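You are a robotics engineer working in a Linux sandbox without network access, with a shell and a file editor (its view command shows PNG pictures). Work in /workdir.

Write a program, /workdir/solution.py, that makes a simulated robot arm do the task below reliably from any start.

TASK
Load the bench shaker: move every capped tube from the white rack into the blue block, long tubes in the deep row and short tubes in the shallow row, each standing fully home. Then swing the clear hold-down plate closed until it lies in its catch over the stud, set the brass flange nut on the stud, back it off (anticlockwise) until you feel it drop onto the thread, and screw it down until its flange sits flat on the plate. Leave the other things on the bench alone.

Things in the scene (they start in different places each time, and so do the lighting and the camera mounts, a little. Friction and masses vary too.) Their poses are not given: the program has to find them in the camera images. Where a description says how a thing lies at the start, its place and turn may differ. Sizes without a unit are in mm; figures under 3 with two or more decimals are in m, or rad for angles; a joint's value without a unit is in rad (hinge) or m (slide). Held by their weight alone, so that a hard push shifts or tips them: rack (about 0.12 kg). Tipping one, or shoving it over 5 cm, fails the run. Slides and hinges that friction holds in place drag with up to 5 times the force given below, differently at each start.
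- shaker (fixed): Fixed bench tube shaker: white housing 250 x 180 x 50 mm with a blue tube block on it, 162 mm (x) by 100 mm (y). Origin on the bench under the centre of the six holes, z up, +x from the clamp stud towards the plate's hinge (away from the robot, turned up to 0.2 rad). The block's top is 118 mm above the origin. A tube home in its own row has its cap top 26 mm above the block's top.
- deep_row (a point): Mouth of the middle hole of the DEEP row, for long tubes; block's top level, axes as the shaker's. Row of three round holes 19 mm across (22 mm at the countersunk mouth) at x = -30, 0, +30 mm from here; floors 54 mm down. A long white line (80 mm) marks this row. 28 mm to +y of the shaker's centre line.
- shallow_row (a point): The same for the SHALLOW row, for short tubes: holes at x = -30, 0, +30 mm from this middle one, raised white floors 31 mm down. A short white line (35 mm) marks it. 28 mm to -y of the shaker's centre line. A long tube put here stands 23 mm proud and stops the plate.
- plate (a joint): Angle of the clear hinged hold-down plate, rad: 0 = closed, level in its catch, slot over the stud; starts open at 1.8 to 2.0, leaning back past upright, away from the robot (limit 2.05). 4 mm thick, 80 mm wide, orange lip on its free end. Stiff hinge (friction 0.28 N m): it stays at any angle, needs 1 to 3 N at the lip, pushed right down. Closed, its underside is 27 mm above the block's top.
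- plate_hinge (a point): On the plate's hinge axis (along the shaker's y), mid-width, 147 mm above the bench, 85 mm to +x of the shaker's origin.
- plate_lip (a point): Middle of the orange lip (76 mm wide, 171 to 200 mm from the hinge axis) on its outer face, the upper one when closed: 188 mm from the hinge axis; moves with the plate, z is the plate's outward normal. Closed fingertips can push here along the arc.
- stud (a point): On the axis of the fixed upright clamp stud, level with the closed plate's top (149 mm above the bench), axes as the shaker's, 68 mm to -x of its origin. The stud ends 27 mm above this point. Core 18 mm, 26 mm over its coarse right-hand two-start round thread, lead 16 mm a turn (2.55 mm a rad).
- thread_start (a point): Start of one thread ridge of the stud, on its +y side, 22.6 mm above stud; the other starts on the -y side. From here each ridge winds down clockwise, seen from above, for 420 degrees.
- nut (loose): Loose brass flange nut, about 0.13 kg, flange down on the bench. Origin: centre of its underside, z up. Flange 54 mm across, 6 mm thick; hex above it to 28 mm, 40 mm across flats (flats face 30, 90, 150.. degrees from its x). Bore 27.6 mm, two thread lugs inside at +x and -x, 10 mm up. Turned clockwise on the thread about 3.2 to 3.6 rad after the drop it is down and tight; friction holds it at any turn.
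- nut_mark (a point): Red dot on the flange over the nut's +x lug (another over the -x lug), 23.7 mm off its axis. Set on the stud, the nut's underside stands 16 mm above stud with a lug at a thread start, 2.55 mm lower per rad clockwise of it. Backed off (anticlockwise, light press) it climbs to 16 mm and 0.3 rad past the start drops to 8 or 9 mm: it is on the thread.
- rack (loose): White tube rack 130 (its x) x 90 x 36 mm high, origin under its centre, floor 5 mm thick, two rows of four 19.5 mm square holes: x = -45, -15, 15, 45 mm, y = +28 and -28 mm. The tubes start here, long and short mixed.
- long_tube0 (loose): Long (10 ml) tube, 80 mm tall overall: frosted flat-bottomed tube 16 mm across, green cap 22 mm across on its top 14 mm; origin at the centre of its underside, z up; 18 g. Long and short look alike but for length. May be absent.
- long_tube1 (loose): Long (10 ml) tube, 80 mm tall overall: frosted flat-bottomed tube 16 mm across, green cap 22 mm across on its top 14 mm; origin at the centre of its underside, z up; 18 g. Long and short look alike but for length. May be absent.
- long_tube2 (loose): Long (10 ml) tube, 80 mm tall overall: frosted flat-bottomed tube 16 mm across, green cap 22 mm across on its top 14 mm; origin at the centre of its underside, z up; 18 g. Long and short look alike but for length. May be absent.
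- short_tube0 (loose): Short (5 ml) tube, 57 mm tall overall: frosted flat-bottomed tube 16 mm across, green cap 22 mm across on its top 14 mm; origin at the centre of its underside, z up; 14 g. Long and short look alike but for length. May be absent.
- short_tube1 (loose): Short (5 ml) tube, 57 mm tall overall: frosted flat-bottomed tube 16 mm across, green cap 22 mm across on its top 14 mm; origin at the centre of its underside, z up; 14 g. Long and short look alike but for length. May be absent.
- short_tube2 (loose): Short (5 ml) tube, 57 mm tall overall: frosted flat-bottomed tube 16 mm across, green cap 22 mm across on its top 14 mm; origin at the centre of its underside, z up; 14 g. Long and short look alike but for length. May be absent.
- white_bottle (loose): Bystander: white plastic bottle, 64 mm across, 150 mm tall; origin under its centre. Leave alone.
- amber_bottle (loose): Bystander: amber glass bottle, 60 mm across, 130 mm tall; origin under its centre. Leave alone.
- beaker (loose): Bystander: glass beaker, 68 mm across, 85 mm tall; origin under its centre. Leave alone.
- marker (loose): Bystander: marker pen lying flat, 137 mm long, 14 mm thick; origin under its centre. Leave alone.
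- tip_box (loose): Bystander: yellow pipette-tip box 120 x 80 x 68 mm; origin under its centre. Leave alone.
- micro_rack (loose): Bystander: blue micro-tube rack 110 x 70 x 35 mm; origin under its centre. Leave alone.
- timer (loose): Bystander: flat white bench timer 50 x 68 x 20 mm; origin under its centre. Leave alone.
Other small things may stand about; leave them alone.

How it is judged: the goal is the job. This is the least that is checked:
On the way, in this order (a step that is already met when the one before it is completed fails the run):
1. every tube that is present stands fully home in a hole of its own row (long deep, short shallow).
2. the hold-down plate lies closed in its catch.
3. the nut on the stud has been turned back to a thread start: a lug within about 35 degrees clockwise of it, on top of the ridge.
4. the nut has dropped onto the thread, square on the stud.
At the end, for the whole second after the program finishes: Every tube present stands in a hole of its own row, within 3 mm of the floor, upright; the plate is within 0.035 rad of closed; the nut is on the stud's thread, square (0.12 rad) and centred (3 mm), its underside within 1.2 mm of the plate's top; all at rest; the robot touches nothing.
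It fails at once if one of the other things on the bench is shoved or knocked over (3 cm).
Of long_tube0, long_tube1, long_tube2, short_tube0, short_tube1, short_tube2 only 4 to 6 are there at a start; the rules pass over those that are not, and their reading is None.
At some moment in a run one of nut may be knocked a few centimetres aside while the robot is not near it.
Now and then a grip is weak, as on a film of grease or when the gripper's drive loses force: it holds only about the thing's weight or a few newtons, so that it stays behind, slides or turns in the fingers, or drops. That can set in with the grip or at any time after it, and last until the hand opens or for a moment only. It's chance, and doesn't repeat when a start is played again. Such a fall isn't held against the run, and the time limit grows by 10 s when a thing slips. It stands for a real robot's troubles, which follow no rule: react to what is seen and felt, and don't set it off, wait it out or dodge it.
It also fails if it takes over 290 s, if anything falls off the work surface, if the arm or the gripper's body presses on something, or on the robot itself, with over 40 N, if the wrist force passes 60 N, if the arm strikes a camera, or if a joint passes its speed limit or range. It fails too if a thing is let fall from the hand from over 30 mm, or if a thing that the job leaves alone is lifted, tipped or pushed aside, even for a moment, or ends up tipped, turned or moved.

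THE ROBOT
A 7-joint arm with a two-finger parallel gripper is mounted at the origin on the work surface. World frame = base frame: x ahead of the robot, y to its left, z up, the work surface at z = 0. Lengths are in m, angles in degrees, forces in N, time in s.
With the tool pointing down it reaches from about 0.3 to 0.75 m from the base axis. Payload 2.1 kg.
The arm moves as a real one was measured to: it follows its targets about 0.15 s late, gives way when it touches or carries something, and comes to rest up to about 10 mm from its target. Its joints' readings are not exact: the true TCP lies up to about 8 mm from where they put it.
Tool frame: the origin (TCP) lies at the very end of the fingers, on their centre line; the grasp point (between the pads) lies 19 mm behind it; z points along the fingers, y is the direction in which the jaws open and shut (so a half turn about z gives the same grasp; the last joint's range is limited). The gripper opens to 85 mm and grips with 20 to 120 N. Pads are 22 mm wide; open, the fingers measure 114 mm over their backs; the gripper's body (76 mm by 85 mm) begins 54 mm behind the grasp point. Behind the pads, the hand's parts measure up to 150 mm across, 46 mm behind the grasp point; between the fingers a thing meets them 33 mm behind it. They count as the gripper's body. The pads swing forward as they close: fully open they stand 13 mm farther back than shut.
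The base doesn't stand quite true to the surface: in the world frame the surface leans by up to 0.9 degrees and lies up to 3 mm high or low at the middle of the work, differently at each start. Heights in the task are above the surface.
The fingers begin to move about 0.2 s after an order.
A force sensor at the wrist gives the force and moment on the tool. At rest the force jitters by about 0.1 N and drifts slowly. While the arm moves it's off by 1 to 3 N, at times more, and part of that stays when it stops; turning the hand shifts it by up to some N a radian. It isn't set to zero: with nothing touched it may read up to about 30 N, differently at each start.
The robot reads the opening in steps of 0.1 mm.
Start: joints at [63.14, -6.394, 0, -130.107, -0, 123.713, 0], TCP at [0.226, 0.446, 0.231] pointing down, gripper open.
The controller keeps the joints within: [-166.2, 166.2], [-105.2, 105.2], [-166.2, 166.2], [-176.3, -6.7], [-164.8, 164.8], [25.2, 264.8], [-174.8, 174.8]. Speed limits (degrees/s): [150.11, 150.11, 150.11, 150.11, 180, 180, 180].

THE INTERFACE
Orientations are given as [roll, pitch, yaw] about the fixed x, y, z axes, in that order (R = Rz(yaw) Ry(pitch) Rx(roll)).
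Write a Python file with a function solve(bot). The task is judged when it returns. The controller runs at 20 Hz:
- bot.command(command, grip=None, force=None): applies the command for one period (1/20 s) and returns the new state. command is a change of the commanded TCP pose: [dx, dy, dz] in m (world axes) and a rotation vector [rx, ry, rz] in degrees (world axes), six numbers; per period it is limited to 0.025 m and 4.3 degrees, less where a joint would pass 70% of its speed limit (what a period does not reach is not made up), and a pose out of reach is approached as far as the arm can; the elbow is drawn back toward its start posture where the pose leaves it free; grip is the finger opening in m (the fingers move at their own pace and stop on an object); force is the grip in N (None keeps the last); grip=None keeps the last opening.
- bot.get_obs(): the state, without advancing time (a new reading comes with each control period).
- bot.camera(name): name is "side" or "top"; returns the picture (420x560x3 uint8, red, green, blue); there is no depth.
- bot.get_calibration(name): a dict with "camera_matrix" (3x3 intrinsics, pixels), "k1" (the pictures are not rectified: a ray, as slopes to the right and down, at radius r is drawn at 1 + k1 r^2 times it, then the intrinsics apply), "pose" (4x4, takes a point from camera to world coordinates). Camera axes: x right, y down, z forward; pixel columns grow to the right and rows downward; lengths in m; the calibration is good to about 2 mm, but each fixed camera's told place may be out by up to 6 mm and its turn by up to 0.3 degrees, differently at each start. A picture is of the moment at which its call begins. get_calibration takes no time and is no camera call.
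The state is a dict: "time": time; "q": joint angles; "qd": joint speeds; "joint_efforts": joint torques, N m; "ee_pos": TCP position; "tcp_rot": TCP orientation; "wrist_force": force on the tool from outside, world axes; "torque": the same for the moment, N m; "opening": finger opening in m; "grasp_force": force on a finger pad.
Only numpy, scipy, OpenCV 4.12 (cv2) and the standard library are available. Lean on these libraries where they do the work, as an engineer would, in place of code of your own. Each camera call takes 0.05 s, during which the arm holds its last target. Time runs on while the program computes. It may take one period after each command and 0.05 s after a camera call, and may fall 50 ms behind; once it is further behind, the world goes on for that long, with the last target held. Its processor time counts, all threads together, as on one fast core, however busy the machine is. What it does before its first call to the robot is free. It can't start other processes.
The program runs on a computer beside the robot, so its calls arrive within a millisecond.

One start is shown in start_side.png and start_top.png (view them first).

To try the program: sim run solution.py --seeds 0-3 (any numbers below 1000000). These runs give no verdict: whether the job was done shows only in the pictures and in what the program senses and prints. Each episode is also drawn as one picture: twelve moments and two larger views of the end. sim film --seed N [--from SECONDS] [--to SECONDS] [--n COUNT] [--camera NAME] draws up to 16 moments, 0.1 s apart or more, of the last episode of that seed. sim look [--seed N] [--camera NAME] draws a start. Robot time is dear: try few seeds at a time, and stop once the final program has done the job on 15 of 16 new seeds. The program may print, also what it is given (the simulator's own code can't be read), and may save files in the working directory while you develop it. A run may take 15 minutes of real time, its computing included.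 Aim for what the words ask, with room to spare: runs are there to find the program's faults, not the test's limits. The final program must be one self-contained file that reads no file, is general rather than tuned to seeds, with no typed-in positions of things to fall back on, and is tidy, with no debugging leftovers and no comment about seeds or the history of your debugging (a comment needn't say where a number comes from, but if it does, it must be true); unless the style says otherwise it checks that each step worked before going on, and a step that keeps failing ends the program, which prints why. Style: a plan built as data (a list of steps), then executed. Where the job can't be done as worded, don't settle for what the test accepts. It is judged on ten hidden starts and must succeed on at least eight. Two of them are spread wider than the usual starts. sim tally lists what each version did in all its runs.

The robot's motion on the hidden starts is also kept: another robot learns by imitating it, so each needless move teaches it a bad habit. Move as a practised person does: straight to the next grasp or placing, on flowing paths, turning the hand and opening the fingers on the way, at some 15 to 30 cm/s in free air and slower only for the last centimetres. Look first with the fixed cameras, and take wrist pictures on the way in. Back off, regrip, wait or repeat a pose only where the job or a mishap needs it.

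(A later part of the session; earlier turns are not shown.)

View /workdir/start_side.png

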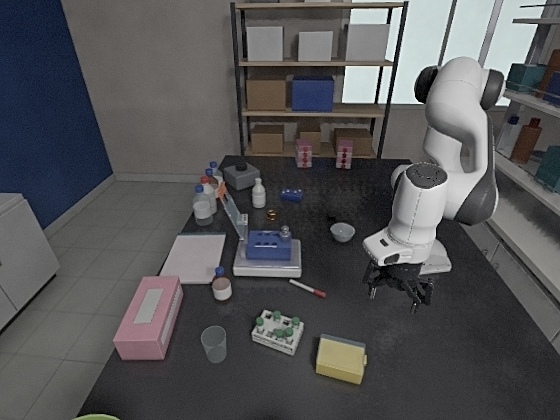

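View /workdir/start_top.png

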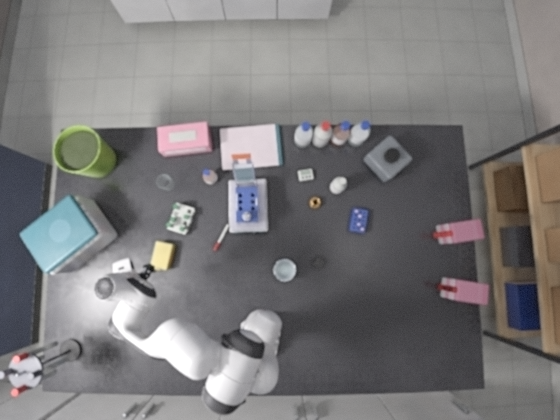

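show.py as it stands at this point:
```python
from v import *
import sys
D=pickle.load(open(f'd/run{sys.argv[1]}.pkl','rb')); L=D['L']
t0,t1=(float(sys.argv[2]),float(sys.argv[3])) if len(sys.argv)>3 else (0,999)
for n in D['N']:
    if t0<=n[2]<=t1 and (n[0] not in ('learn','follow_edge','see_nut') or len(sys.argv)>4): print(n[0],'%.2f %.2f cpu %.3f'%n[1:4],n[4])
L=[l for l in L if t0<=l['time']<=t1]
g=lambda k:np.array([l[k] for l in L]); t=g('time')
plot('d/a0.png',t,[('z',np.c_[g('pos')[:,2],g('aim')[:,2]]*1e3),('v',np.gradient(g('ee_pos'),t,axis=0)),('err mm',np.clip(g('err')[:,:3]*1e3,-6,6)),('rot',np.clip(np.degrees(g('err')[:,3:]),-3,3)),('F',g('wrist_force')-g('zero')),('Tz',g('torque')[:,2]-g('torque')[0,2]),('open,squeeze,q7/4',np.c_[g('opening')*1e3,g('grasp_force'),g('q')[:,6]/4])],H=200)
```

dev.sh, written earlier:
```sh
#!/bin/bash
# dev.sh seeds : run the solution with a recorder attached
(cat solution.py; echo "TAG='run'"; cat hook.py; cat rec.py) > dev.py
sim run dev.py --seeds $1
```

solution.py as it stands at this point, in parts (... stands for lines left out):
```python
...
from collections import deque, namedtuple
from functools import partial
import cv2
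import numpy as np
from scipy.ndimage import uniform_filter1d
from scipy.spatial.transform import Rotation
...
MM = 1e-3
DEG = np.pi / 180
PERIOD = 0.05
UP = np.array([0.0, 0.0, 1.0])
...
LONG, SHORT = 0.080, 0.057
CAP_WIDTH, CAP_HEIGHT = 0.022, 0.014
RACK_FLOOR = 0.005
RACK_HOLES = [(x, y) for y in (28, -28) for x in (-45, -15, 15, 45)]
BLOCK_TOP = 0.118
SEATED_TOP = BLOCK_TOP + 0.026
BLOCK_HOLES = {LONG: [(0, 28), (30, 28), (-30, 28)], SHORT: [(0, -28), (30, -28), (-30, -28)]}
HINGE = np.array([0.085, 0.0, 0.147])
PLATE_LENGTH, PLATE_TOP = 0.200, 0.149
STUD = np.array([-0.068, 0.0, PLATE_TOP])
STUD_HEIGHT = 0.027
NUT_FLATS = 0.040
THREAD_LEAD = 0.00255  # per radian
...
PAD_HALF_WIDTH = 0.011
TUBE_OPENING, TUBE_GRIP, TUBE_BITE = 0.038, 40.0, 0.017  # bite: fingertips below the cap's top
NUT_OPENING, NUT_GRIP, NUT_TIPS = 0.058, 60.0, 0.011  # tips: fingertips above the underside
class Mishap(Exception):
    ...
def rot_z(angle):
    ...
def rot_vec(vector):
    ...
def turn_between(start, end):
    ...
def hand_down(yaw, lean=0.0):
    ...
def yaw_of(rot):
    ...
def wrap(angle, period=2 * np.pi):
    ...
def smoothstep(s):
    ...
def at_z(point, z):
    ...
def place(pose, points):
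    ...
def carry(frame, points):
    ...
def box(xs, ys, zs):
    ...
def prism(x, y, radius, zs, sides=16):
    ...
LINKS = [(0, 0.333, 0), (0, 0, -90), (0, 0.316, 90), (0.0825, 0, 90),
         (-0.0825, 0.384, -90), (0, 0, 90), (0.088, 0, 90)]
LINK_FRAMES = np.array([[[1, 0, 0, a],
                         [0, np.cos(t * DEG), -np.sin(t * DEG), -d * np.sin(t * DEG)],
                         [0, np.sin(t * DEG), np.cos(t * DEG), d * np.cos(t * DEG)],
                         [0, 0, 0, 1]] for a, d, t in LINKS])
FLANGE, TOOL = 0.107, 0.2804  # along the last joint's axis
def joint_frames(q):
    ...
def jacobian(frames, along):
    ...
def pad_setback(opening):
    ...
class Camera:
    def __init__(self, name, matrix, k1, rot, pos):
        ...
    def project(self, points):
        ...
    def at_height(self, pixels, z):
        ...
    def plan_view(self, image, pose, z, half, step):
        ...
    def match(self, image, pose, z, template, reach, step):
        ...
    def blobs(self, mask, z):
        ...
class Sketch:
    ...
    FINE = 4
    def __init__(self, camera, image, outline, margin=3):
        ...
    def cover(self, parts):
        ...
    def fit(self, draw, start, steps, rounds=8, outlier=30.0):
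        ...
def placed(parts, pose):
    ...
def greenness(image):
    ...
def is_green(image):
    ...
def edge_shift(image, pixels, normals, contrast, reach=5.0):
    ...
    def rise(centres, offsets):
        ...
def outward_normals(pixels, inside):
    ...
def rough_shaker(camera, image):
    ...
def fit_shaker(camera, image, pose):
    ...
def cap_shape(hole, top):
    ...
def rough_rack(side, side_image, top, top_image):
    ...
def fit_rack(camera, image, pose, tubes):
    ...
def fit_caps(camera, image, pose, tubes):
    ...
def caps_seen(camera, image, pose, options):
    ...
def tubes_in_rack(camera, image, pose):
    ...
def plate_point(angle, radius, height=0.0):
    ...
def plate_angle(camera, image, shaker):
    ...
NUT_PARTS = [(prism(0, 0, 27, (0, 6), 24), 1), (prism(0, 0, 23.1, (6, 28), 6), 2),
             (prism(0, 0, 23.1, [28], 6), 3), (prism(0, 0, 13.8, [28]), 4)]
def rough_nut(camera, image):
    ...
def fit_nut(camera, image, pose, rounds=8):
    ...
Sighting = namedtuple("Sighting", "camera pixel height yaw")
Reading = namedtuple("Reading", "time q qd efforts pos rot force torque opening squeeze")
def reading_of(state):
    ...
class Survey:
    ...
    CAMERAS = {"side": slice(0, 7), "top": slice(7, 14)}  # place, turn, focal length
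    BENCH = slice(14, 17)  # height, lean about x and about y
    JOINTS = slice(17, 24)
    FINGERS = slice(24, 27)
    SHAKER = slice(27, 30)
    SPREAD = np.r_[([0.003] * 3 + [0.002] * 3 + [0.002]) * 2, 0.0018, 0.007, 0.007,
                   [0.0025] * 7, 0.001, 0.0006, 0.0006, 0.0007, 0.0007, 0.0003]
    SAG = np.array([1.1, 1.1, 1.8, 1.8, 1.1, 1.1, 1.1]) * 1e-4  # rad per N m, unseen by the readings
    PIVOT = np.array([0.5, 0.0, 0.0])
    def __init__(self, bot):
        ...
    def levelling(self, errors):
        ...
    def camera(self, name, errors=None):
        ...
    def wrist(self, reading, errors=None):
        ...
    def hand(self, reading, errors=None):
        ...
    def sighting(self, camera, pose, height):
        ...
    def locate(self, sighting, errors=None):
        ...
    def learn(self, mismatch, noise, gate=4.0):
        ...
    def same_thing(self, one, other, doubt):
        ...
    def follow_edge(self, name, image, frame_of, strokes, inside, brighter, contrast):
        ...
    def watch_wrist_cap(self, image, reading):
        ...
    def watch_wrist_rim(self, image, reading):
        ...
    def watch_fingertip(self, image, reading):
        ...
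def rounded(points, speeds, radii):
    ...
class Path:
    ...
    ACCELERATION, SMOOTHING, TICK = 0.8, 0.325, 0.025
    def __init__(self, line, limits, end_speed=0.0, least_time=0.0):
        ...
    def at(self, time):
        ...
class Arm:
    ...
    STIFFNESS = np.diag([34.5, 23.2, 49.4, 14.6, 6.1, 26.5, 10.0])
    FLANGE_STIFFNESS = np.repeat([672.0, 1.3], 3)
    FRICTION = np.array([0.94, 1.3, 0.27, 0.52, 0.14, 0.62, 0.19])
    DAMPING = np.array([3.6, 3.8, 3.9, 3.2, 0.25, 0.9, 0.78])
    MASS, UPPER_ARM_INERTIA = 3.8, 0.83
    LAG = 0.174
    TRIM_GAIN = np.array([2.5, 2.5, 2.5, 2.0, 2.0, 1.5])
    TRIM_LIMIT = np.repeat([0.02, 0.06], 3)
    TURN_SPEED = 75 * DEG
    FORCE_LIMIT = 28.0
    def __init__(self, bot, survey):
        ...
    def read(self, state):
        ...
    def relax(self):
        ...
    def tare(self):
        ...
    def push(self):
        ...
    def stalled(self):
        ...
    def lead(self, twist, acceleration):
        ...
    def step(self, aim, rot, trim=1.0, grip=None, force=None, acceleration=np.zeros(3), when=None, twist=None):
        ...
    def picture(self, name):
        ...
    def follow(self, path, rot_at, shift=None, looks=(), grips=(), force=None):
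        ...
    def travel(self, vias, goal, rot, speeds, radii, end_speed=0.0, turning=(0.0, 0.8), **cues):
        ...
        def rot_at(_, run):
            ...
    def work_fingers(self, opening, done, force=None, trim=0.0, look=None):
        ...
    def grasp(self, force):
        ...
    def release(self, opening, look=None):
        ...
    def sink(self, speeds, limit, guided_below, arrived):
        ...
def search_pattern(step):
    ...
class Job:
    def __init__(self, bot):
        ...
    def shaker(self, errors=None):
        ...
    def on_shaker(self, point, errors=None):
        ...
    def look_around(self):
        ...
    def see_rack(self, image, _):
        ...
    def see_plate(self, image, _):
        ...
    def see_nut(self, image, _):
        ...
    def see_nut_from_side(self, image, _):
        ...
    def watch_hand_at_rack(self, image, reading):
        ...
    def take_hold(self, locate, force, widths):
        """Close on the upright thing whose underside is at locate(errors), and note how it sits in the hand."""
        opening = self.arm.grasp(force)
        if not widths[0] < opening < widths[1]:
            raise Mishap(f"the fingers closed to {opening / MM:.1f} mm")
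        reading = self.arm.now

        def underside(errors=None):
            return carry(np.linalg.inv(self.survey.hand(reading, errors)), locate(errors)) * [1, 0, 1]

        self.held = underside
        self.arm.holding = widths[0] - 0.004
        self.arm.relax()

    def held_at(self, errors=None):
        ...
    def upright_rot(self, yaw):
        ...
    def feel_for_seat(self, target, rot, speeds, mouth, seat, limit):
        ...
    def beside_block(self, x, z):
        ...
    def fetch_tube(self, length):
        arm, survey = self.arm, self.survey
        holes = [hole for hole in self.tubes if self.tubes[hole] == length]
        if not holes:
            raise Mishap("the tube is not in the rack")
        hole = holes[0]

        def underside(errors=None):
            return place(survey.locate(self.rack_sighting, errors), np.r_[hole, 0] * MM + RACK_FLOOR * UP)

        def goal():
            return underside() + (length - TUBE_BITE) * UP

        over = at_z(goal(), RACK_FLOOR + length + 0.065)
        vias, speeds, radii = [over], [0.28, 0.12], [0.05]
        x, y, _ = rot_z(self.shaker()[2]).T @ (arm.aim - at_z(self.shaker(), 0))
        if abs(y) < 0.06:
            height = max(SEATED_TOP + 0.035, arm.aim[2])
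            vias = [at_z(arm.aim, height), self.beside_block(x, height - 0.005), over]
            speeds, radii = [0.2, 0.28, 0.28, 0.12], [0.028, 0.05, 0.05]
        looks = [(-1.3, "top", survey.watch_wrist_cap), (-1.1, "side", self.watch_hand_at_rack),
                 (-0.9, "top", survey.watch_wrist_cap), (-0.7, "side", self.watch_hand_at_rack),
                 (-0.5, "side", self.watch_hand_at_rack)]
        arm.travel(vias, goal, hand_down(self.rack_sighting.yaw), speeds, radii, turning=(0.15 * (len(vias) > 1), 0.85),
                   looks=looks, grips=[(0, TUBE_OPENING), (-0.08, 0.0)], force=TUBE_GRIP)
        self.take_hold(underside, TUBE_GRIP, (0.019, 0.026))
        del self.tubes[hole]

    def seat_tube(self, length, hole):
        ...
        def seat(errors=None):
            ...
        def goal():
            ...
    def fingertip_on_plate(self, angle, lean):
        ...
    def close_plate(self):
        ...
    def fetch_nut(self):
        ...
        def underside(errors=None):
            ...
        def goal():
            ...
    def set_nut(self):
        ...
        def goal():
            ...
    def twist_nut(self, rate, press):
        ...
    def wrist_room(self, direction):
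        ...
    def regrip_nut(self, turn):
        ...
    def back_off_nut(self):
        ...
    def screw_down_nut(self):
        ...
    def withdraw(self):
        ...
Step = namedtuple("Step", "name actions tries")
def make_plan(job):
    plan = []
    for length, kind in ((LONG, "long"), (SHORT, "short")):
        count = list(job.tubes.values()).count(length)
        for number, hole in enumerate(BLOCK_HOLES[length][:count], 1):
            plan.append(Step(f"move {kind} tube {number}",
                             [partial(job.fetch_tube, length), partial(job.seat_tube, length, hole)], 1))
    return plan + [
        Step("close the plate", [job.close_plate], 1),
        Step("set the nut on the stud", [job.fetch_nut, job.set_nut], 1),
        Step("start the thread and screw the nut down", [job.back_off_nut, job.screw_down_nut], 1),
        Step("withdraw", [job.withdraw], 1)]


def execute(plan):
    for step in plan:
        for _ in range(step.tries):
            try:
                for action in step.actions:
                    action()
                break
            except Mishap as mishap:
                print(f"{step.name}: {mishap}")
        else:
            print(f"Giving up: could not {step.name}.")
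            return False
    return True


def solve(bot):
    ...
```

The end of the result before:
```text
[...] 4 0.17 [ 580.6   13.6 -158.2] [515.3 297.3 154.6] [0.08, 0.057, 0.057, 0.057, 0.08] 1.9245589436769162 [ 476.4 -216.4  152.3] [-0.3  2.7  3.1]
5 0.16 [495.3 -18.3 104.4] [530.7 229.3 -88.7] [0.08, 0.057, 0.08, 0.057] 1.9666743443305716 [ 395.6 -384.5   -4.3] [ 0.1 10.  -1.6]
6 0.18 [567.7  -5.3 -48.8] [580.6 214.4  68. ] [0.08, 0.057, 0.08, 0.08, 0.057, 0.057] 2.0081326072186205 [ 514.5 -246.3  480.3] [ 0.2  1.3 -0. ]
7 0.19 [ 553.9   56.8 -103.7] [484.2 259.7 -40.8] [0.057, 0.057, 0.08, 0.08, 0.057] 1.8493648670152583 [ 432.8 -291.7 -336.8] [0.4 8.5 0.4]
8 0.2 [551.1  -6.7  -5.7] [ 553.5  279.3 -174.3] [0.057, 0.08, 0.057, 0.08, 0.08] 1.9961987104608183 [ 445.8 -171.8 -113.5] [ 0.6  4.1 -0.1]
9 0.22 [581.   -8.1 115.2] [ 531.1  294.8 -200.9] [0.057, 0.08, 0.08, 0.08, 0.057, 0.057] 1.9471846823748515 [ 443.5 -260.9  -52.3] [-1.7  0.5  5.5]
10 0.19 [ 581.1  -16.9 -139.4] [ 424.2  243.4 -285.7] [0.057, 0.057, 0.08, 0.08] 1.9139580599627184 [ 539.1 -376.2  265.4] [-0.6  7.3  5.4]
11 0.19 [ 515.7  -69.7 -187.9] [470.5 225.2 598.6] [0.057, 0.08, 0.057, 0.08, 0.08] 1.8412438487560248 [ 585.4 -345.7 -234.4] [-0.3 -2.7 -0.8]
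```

```bash
cd /workdir; ./dev.sh 0; python3 show.py 0 0 20 all | head -90; python3 show.py 0 20 200;  python3 show.py 0 0 15 >/dev/null
```

View /workdir/d/a0.png

```text
seed 0: ran (4.68 s, 0.13 s of it while the program computed)
  peaks (forces smoothed over 0.04 s; joint_speed as a share of its limit): {'wrist_N': 2.06, 'joint_speed': 0.2}
  printed:
    move long tube 1: it slipped out of the fingers
    Giving up: could not move long tube 1.
    saved d/run0.pkl
seed 0 drawn, picture: /workdir/pics/film_27_0.png
1 run
learn 0.10 0.10 cpu 0.007 (True, [-0.0002, 0.0])
learn 0.18 0.18 cpu 0.007 (True, [-0.0009, -0.0019])
see_nut 0.18 0.18 cpu 0.014 None
learn 0.18 0.18 cpu 0.007 (True, [0.0006, -0.0011])
see_nut_from_side 0.18 0.18 cpu 0.024 None
learn 0.18 0.23 cpu 0.004 (True, [0.0091, 0.0784])
follow_edge 0.18 0.23 cpu 0.007 ('top', 6, True)
look_around 0.00 0.23 cpu 0.222 ({(-45, 28): 0.08, (-45, -28): 0.057, (-15, 28): 0.08, (15, -28): 0.057, (45, 28): 0.057}, np.float64(1.9636114071986797), [568.7, -12.5, -195.3], [571.5, -294.3, -376.7])
learn 1.33 1.33 cpu 0.005 (True, [-0.119, -0.0315])
follow_edge 1.33 1.33 cpu 0.012 ('top', 6, True)
learn 1.53 1.53 cpu 0.005 (True, [0.0186, -0.0313])
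follow_edge 1.53 1.53 cpu 0.010 ('side', 15, True)
learn 1.73 1.73 cpu 0.005 (True, [-0.1786, 0.0224])
follow_edge 1.73 1.73 cpu 0.009 ('top', 6, True)
learn 1.93 1.93 cpu 0.005 (True, [-0.1087, -0.0613])
follow_edge 1.93 1.93 cpu 0.010 ('side', 15, True)
learn 2.13 2.13 cpu 0.005 (True, [0.0347, -0.1307])
follow_edge 2.13 2.13 cpu 0.009 ('side', 15, True)
learn 2.13 2.13 cpu 0.005 (True, [-0.2923, -0.1757])
follow_edge 2.13 2.13 cpu 0.008 ('side', 25, True)
take_hold 2.58 2.83 cpu 0.013 (19.7, [-0.2, 0.0, 63.3], 0.2)
fetch_tube 0.23 2.83 cpu 0.242 None
Traceback (most recent call last):
  File "/workdir/show.py", line 9, in <module>
    plot('d/a0.png',t,[('z',np.c_[g('pos')[:,2],g('aim')[:,2]]*1e3),('v',np.gradient(g('ee_pos'),t,axis=0)),('err mm',np.clip(g('err')[:,:3]*1e3,-6,6)),('rot',np.clip(np.degrees(g('err')[:,3:]),-3,3)),('F',g('wrist_force')-g('zero')),('Tz',g('torque')[:,2]-g('torque')[0,2]),('open,squeeze,q7/4',np.c_[g('opening')*1e3,g('grasp_force'),g('q')[:,6]/4])],H=200)
                                  ~~~~~~~~^^^^^
IndexError: too many indices for array: array is 1-dimensional, but 2 were indexed
```

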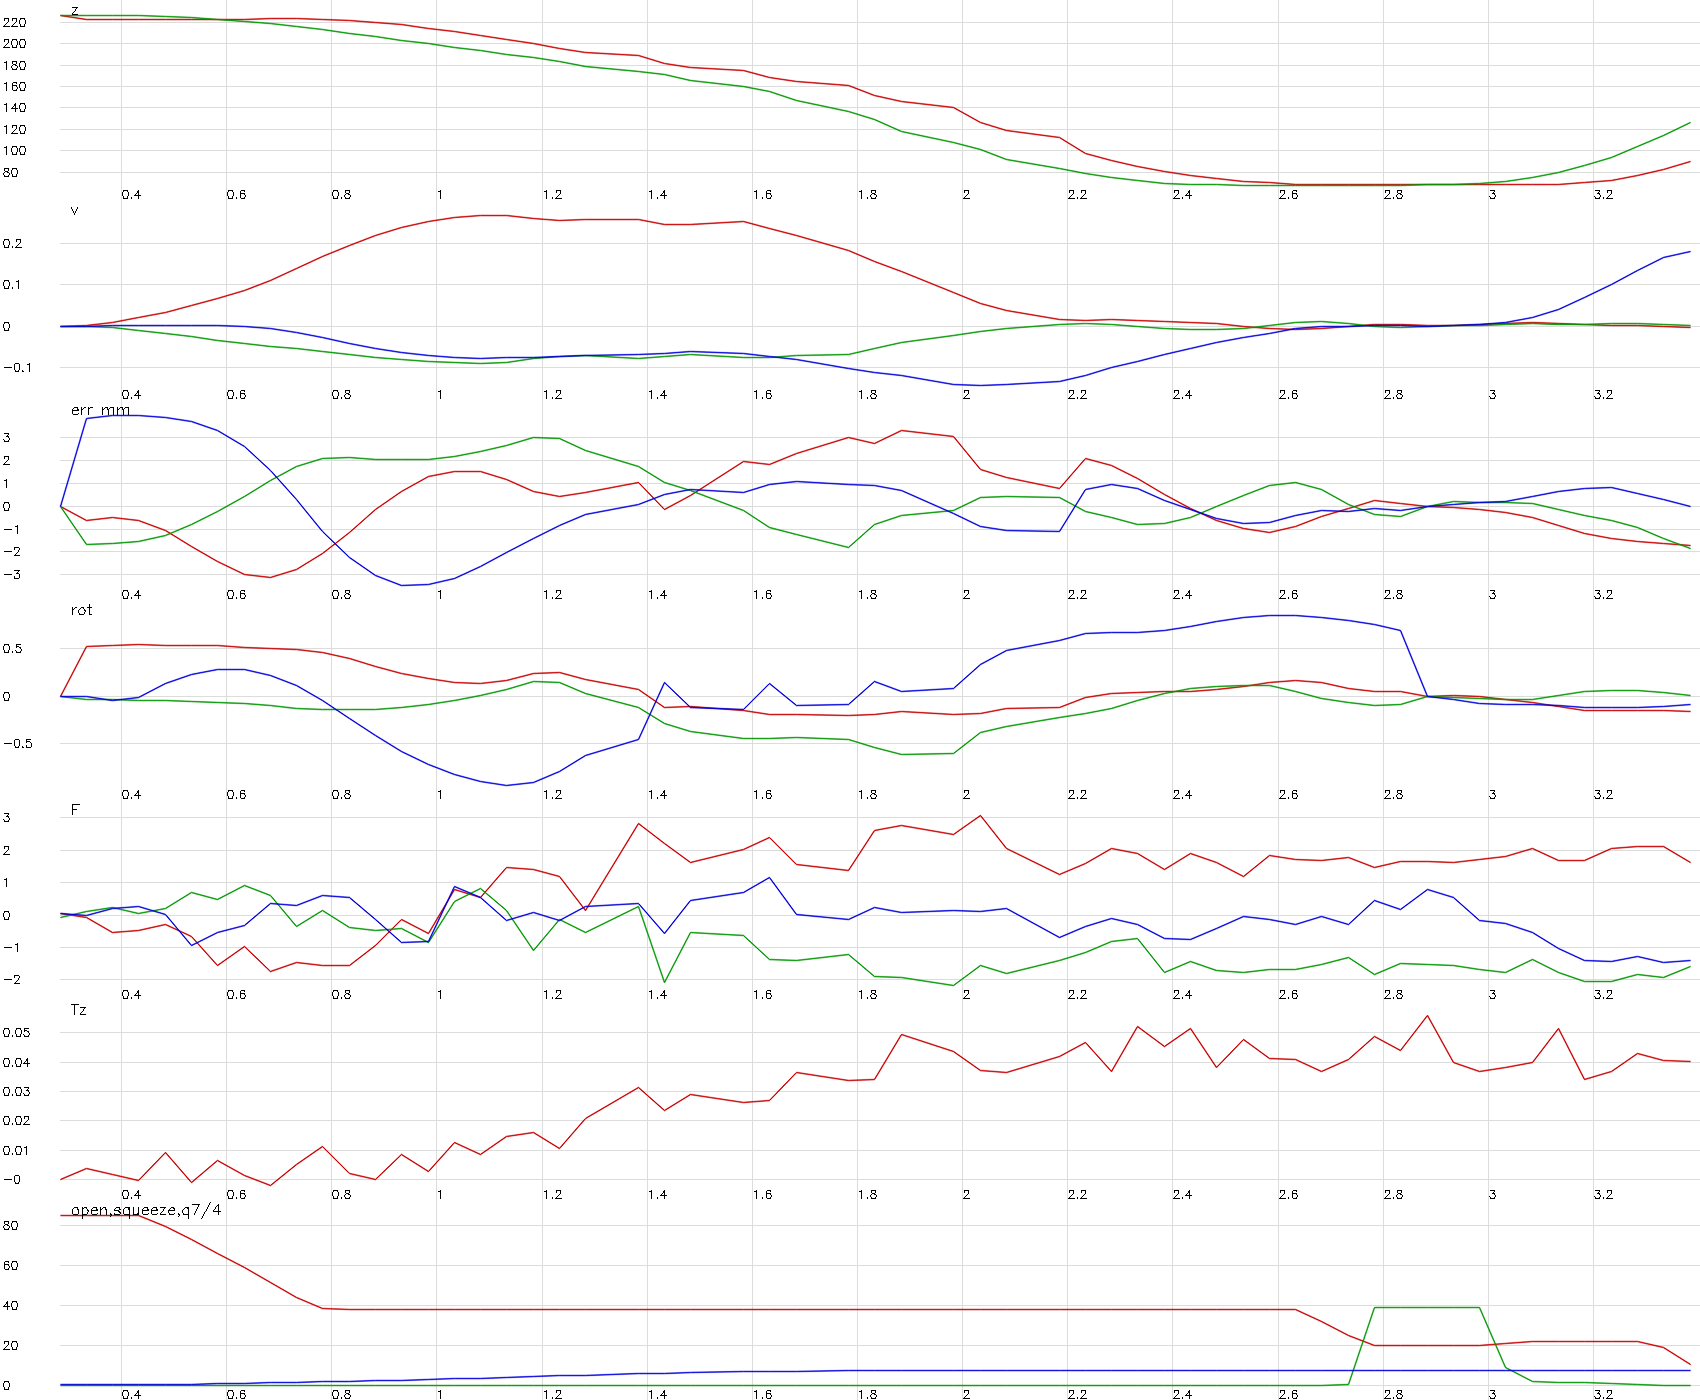

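```bash
cd /workdir; python3 - <<'E'
s=open('solution.py').read()
s=s.replace("""            except Mishap as mishap:
                print(f"{step.name}: {mishap}")""","""            except Mishap as mishap:
                print(f"{step.name}: {mishap}")""")
s=s.replace("        del self.tubes[hole]\n","")
s=s.replace("partial(job.seat_tube, length, hole)], 1)","partial(job.seat_tube, length, hole)], 3)").replace("job.set_nut], 1)","job.set_nut], 2)")
s=s.replace("(0.019, 0.026))","(0.017, 0.026))").replace("widths[0] - 0.004","widths[0] - 0.005")
s=s.replace("""        x, y, _ = rot_z""","""        if np.linalg.norm((arm.aim - over)[:2]) < 0.02:
            arm.release(TUBE_OPENING)
        x, y, _ = rot_z""")
open('solution.py','w').write(s)
E
./dev.sh 0; python3 show.py 0 0 200;  python3 show.py 0 4 16 >/dev/null
```

View /workdir/d/a0.png

```text
seed 0: ran (61.37 s, 0.12 s of it while the program computed)
  peaks (forces smoothed over 0.04 s; joint_speed as a share of its limit): {'wrist_N': 14.84, 'joint_speed': 0.42}
  printed:
    nut 4.815243833939019 -0.00018779686957429154
    The shaker is loaded.
    saved d/run0.pkl
seed 0 drawn, picture: /workdir/pics/film_28_0.png
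1 run
see_nut_from_side 0.16 0.16 cpu 0.023 None
look_around 0.00 0.16 cpu 0.202 ({(-45, 28): 0.08, (-45, -28): 0.057, (-15, 28): 0.08, (15, -28): 0.057, (45, 28): 0.057}, np.float64(1.9636114071986797), [568.7, -12.5, -195.3], [571.5, -294.3, -376.7])
take_hold 2.51 2.76 cpu 0.014 (19.7, [-0.1, 0.0, 63.2], 0.3)
fetch_tube 0.16 2.76 cpu 0.249 None
sink 5.46 6.91 cpu 0.073 (True, [-0.9, -0.3, 4.1])
feel_for_seat 5.46 6.91 cpu 0.075 (np.True_, [1.6, 26.5, 64.3])
see_rack 7.01 7.01 cpu 0.033 (4, [576.8, 315.3, -5.9])
seat_tube 2.76 7.21 cpu 0.396 None
take_hold 9.81 10.11 cpu 0.015 (19.7, [-0.2, 0.0, 62.8], 0.7)
fetch_tube 7.21 10.11 cpu 0.247 None
sink 12.81 14.16 cpu 0.069 (True, [-0.6, 0.6, 10.1])
feel_for_seat 12.81 14.16 cpu 0.070 (np.True_, [30.5, 26.1, 63.8])
see_rack 14.26 14.26 cpu 0.031 (3, [576.7, 315.8, -6.0])
seat_tube 10.11 14.46 cpu 0.374 None
take_hold 16.91 17.21 cpu 0.019 (19.7, [-0.3, 0.0, 39.8], 1.1)
fetch_tube 14.46 17.21 cpu 0.270 None
sink 19.86 20.91 cpu 0.061 (True, [0.2, 0.4, 4.4])
feel_for_seat 19.86 20.91 cpu 0.062 (np.True_, [1.3, -29.7, 87.3])
see_rack 21.01 21.01 cpu 0.024 (2, [576.6, 316.1, -3.9])
seat_tube 17.21 21.21 cpu 0.394 None
take_hold 24.06 24.31 cpu 0.014 (19.7, [0.0, -0.0, 40.3], -0.3)
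fetch_tube 21.21 24.31 cpu 0.295 None
sink 27.21 28.21 cpu 0.050 (True, [0.2, 0.8, 3.4])
feel_for_seat 27.21 28.21 cpu 0.052 (np.True_, [30.9, -30.2, 87.1])
see_rack 28.31 28.31 cpu 0.019 (1, [576.6, 315.3, -1.7])
seat_tube 24.31 28.51 cpu 0.358 None
take_hold 31.21 31.51 cpu 0.018 (19.8, [-0.6, 0.0, 39.1], 1.5)
fetch_tube 28.51 31.51 cpu 0.245 None
sink 34.16 35.16 cpu 0.048 (True, [-3.0, 0.1, 17.5])
feel_for_seat 34.16 35.16 cpu 0.050 (np.True_, [-30.2, -29.5, 86.8])
see_rack 35.26 35.26 cpu 0.019 (0, [576.4, 316.3, -0.7])
seat_tube 31.51 35.46 cpu 0.335 None
close_plate 35.46 41.71 cpu 0.363 [-106.5, -0.9, 150.5]
take_hold 44.76 45.16 cpu 0.020 (39.1, [-0.1, 0.0, 11.4], 0.0)
fetch_nut 41.71 45.16 cpu 0.269 -22
sink 47.96 49.01 cpu 0.052 (True, [-1.5, -1.2, 4.8])
feel_for_seat 47.96 49.01 cpu 0.054 (np.True_, [-67.7, -0.2, 162.7])
set_nut 45.16 49.01 cpu 0.282 None
back_off_nut 49.01 50.91 cpu 0.134 ([-67.3, -2.4, 159.0], 81)
take_hold 57.21 57.61 cpu 0.031 (38.8, [0.8, 0.0, 11.4], 0.3)
regrip_nut 55.56 57.61 cpu 0.137 None
screw_down_nut 50.91 59.06 cpu 0.555 ([-64.5, -1.4, 148.4], -131)
```

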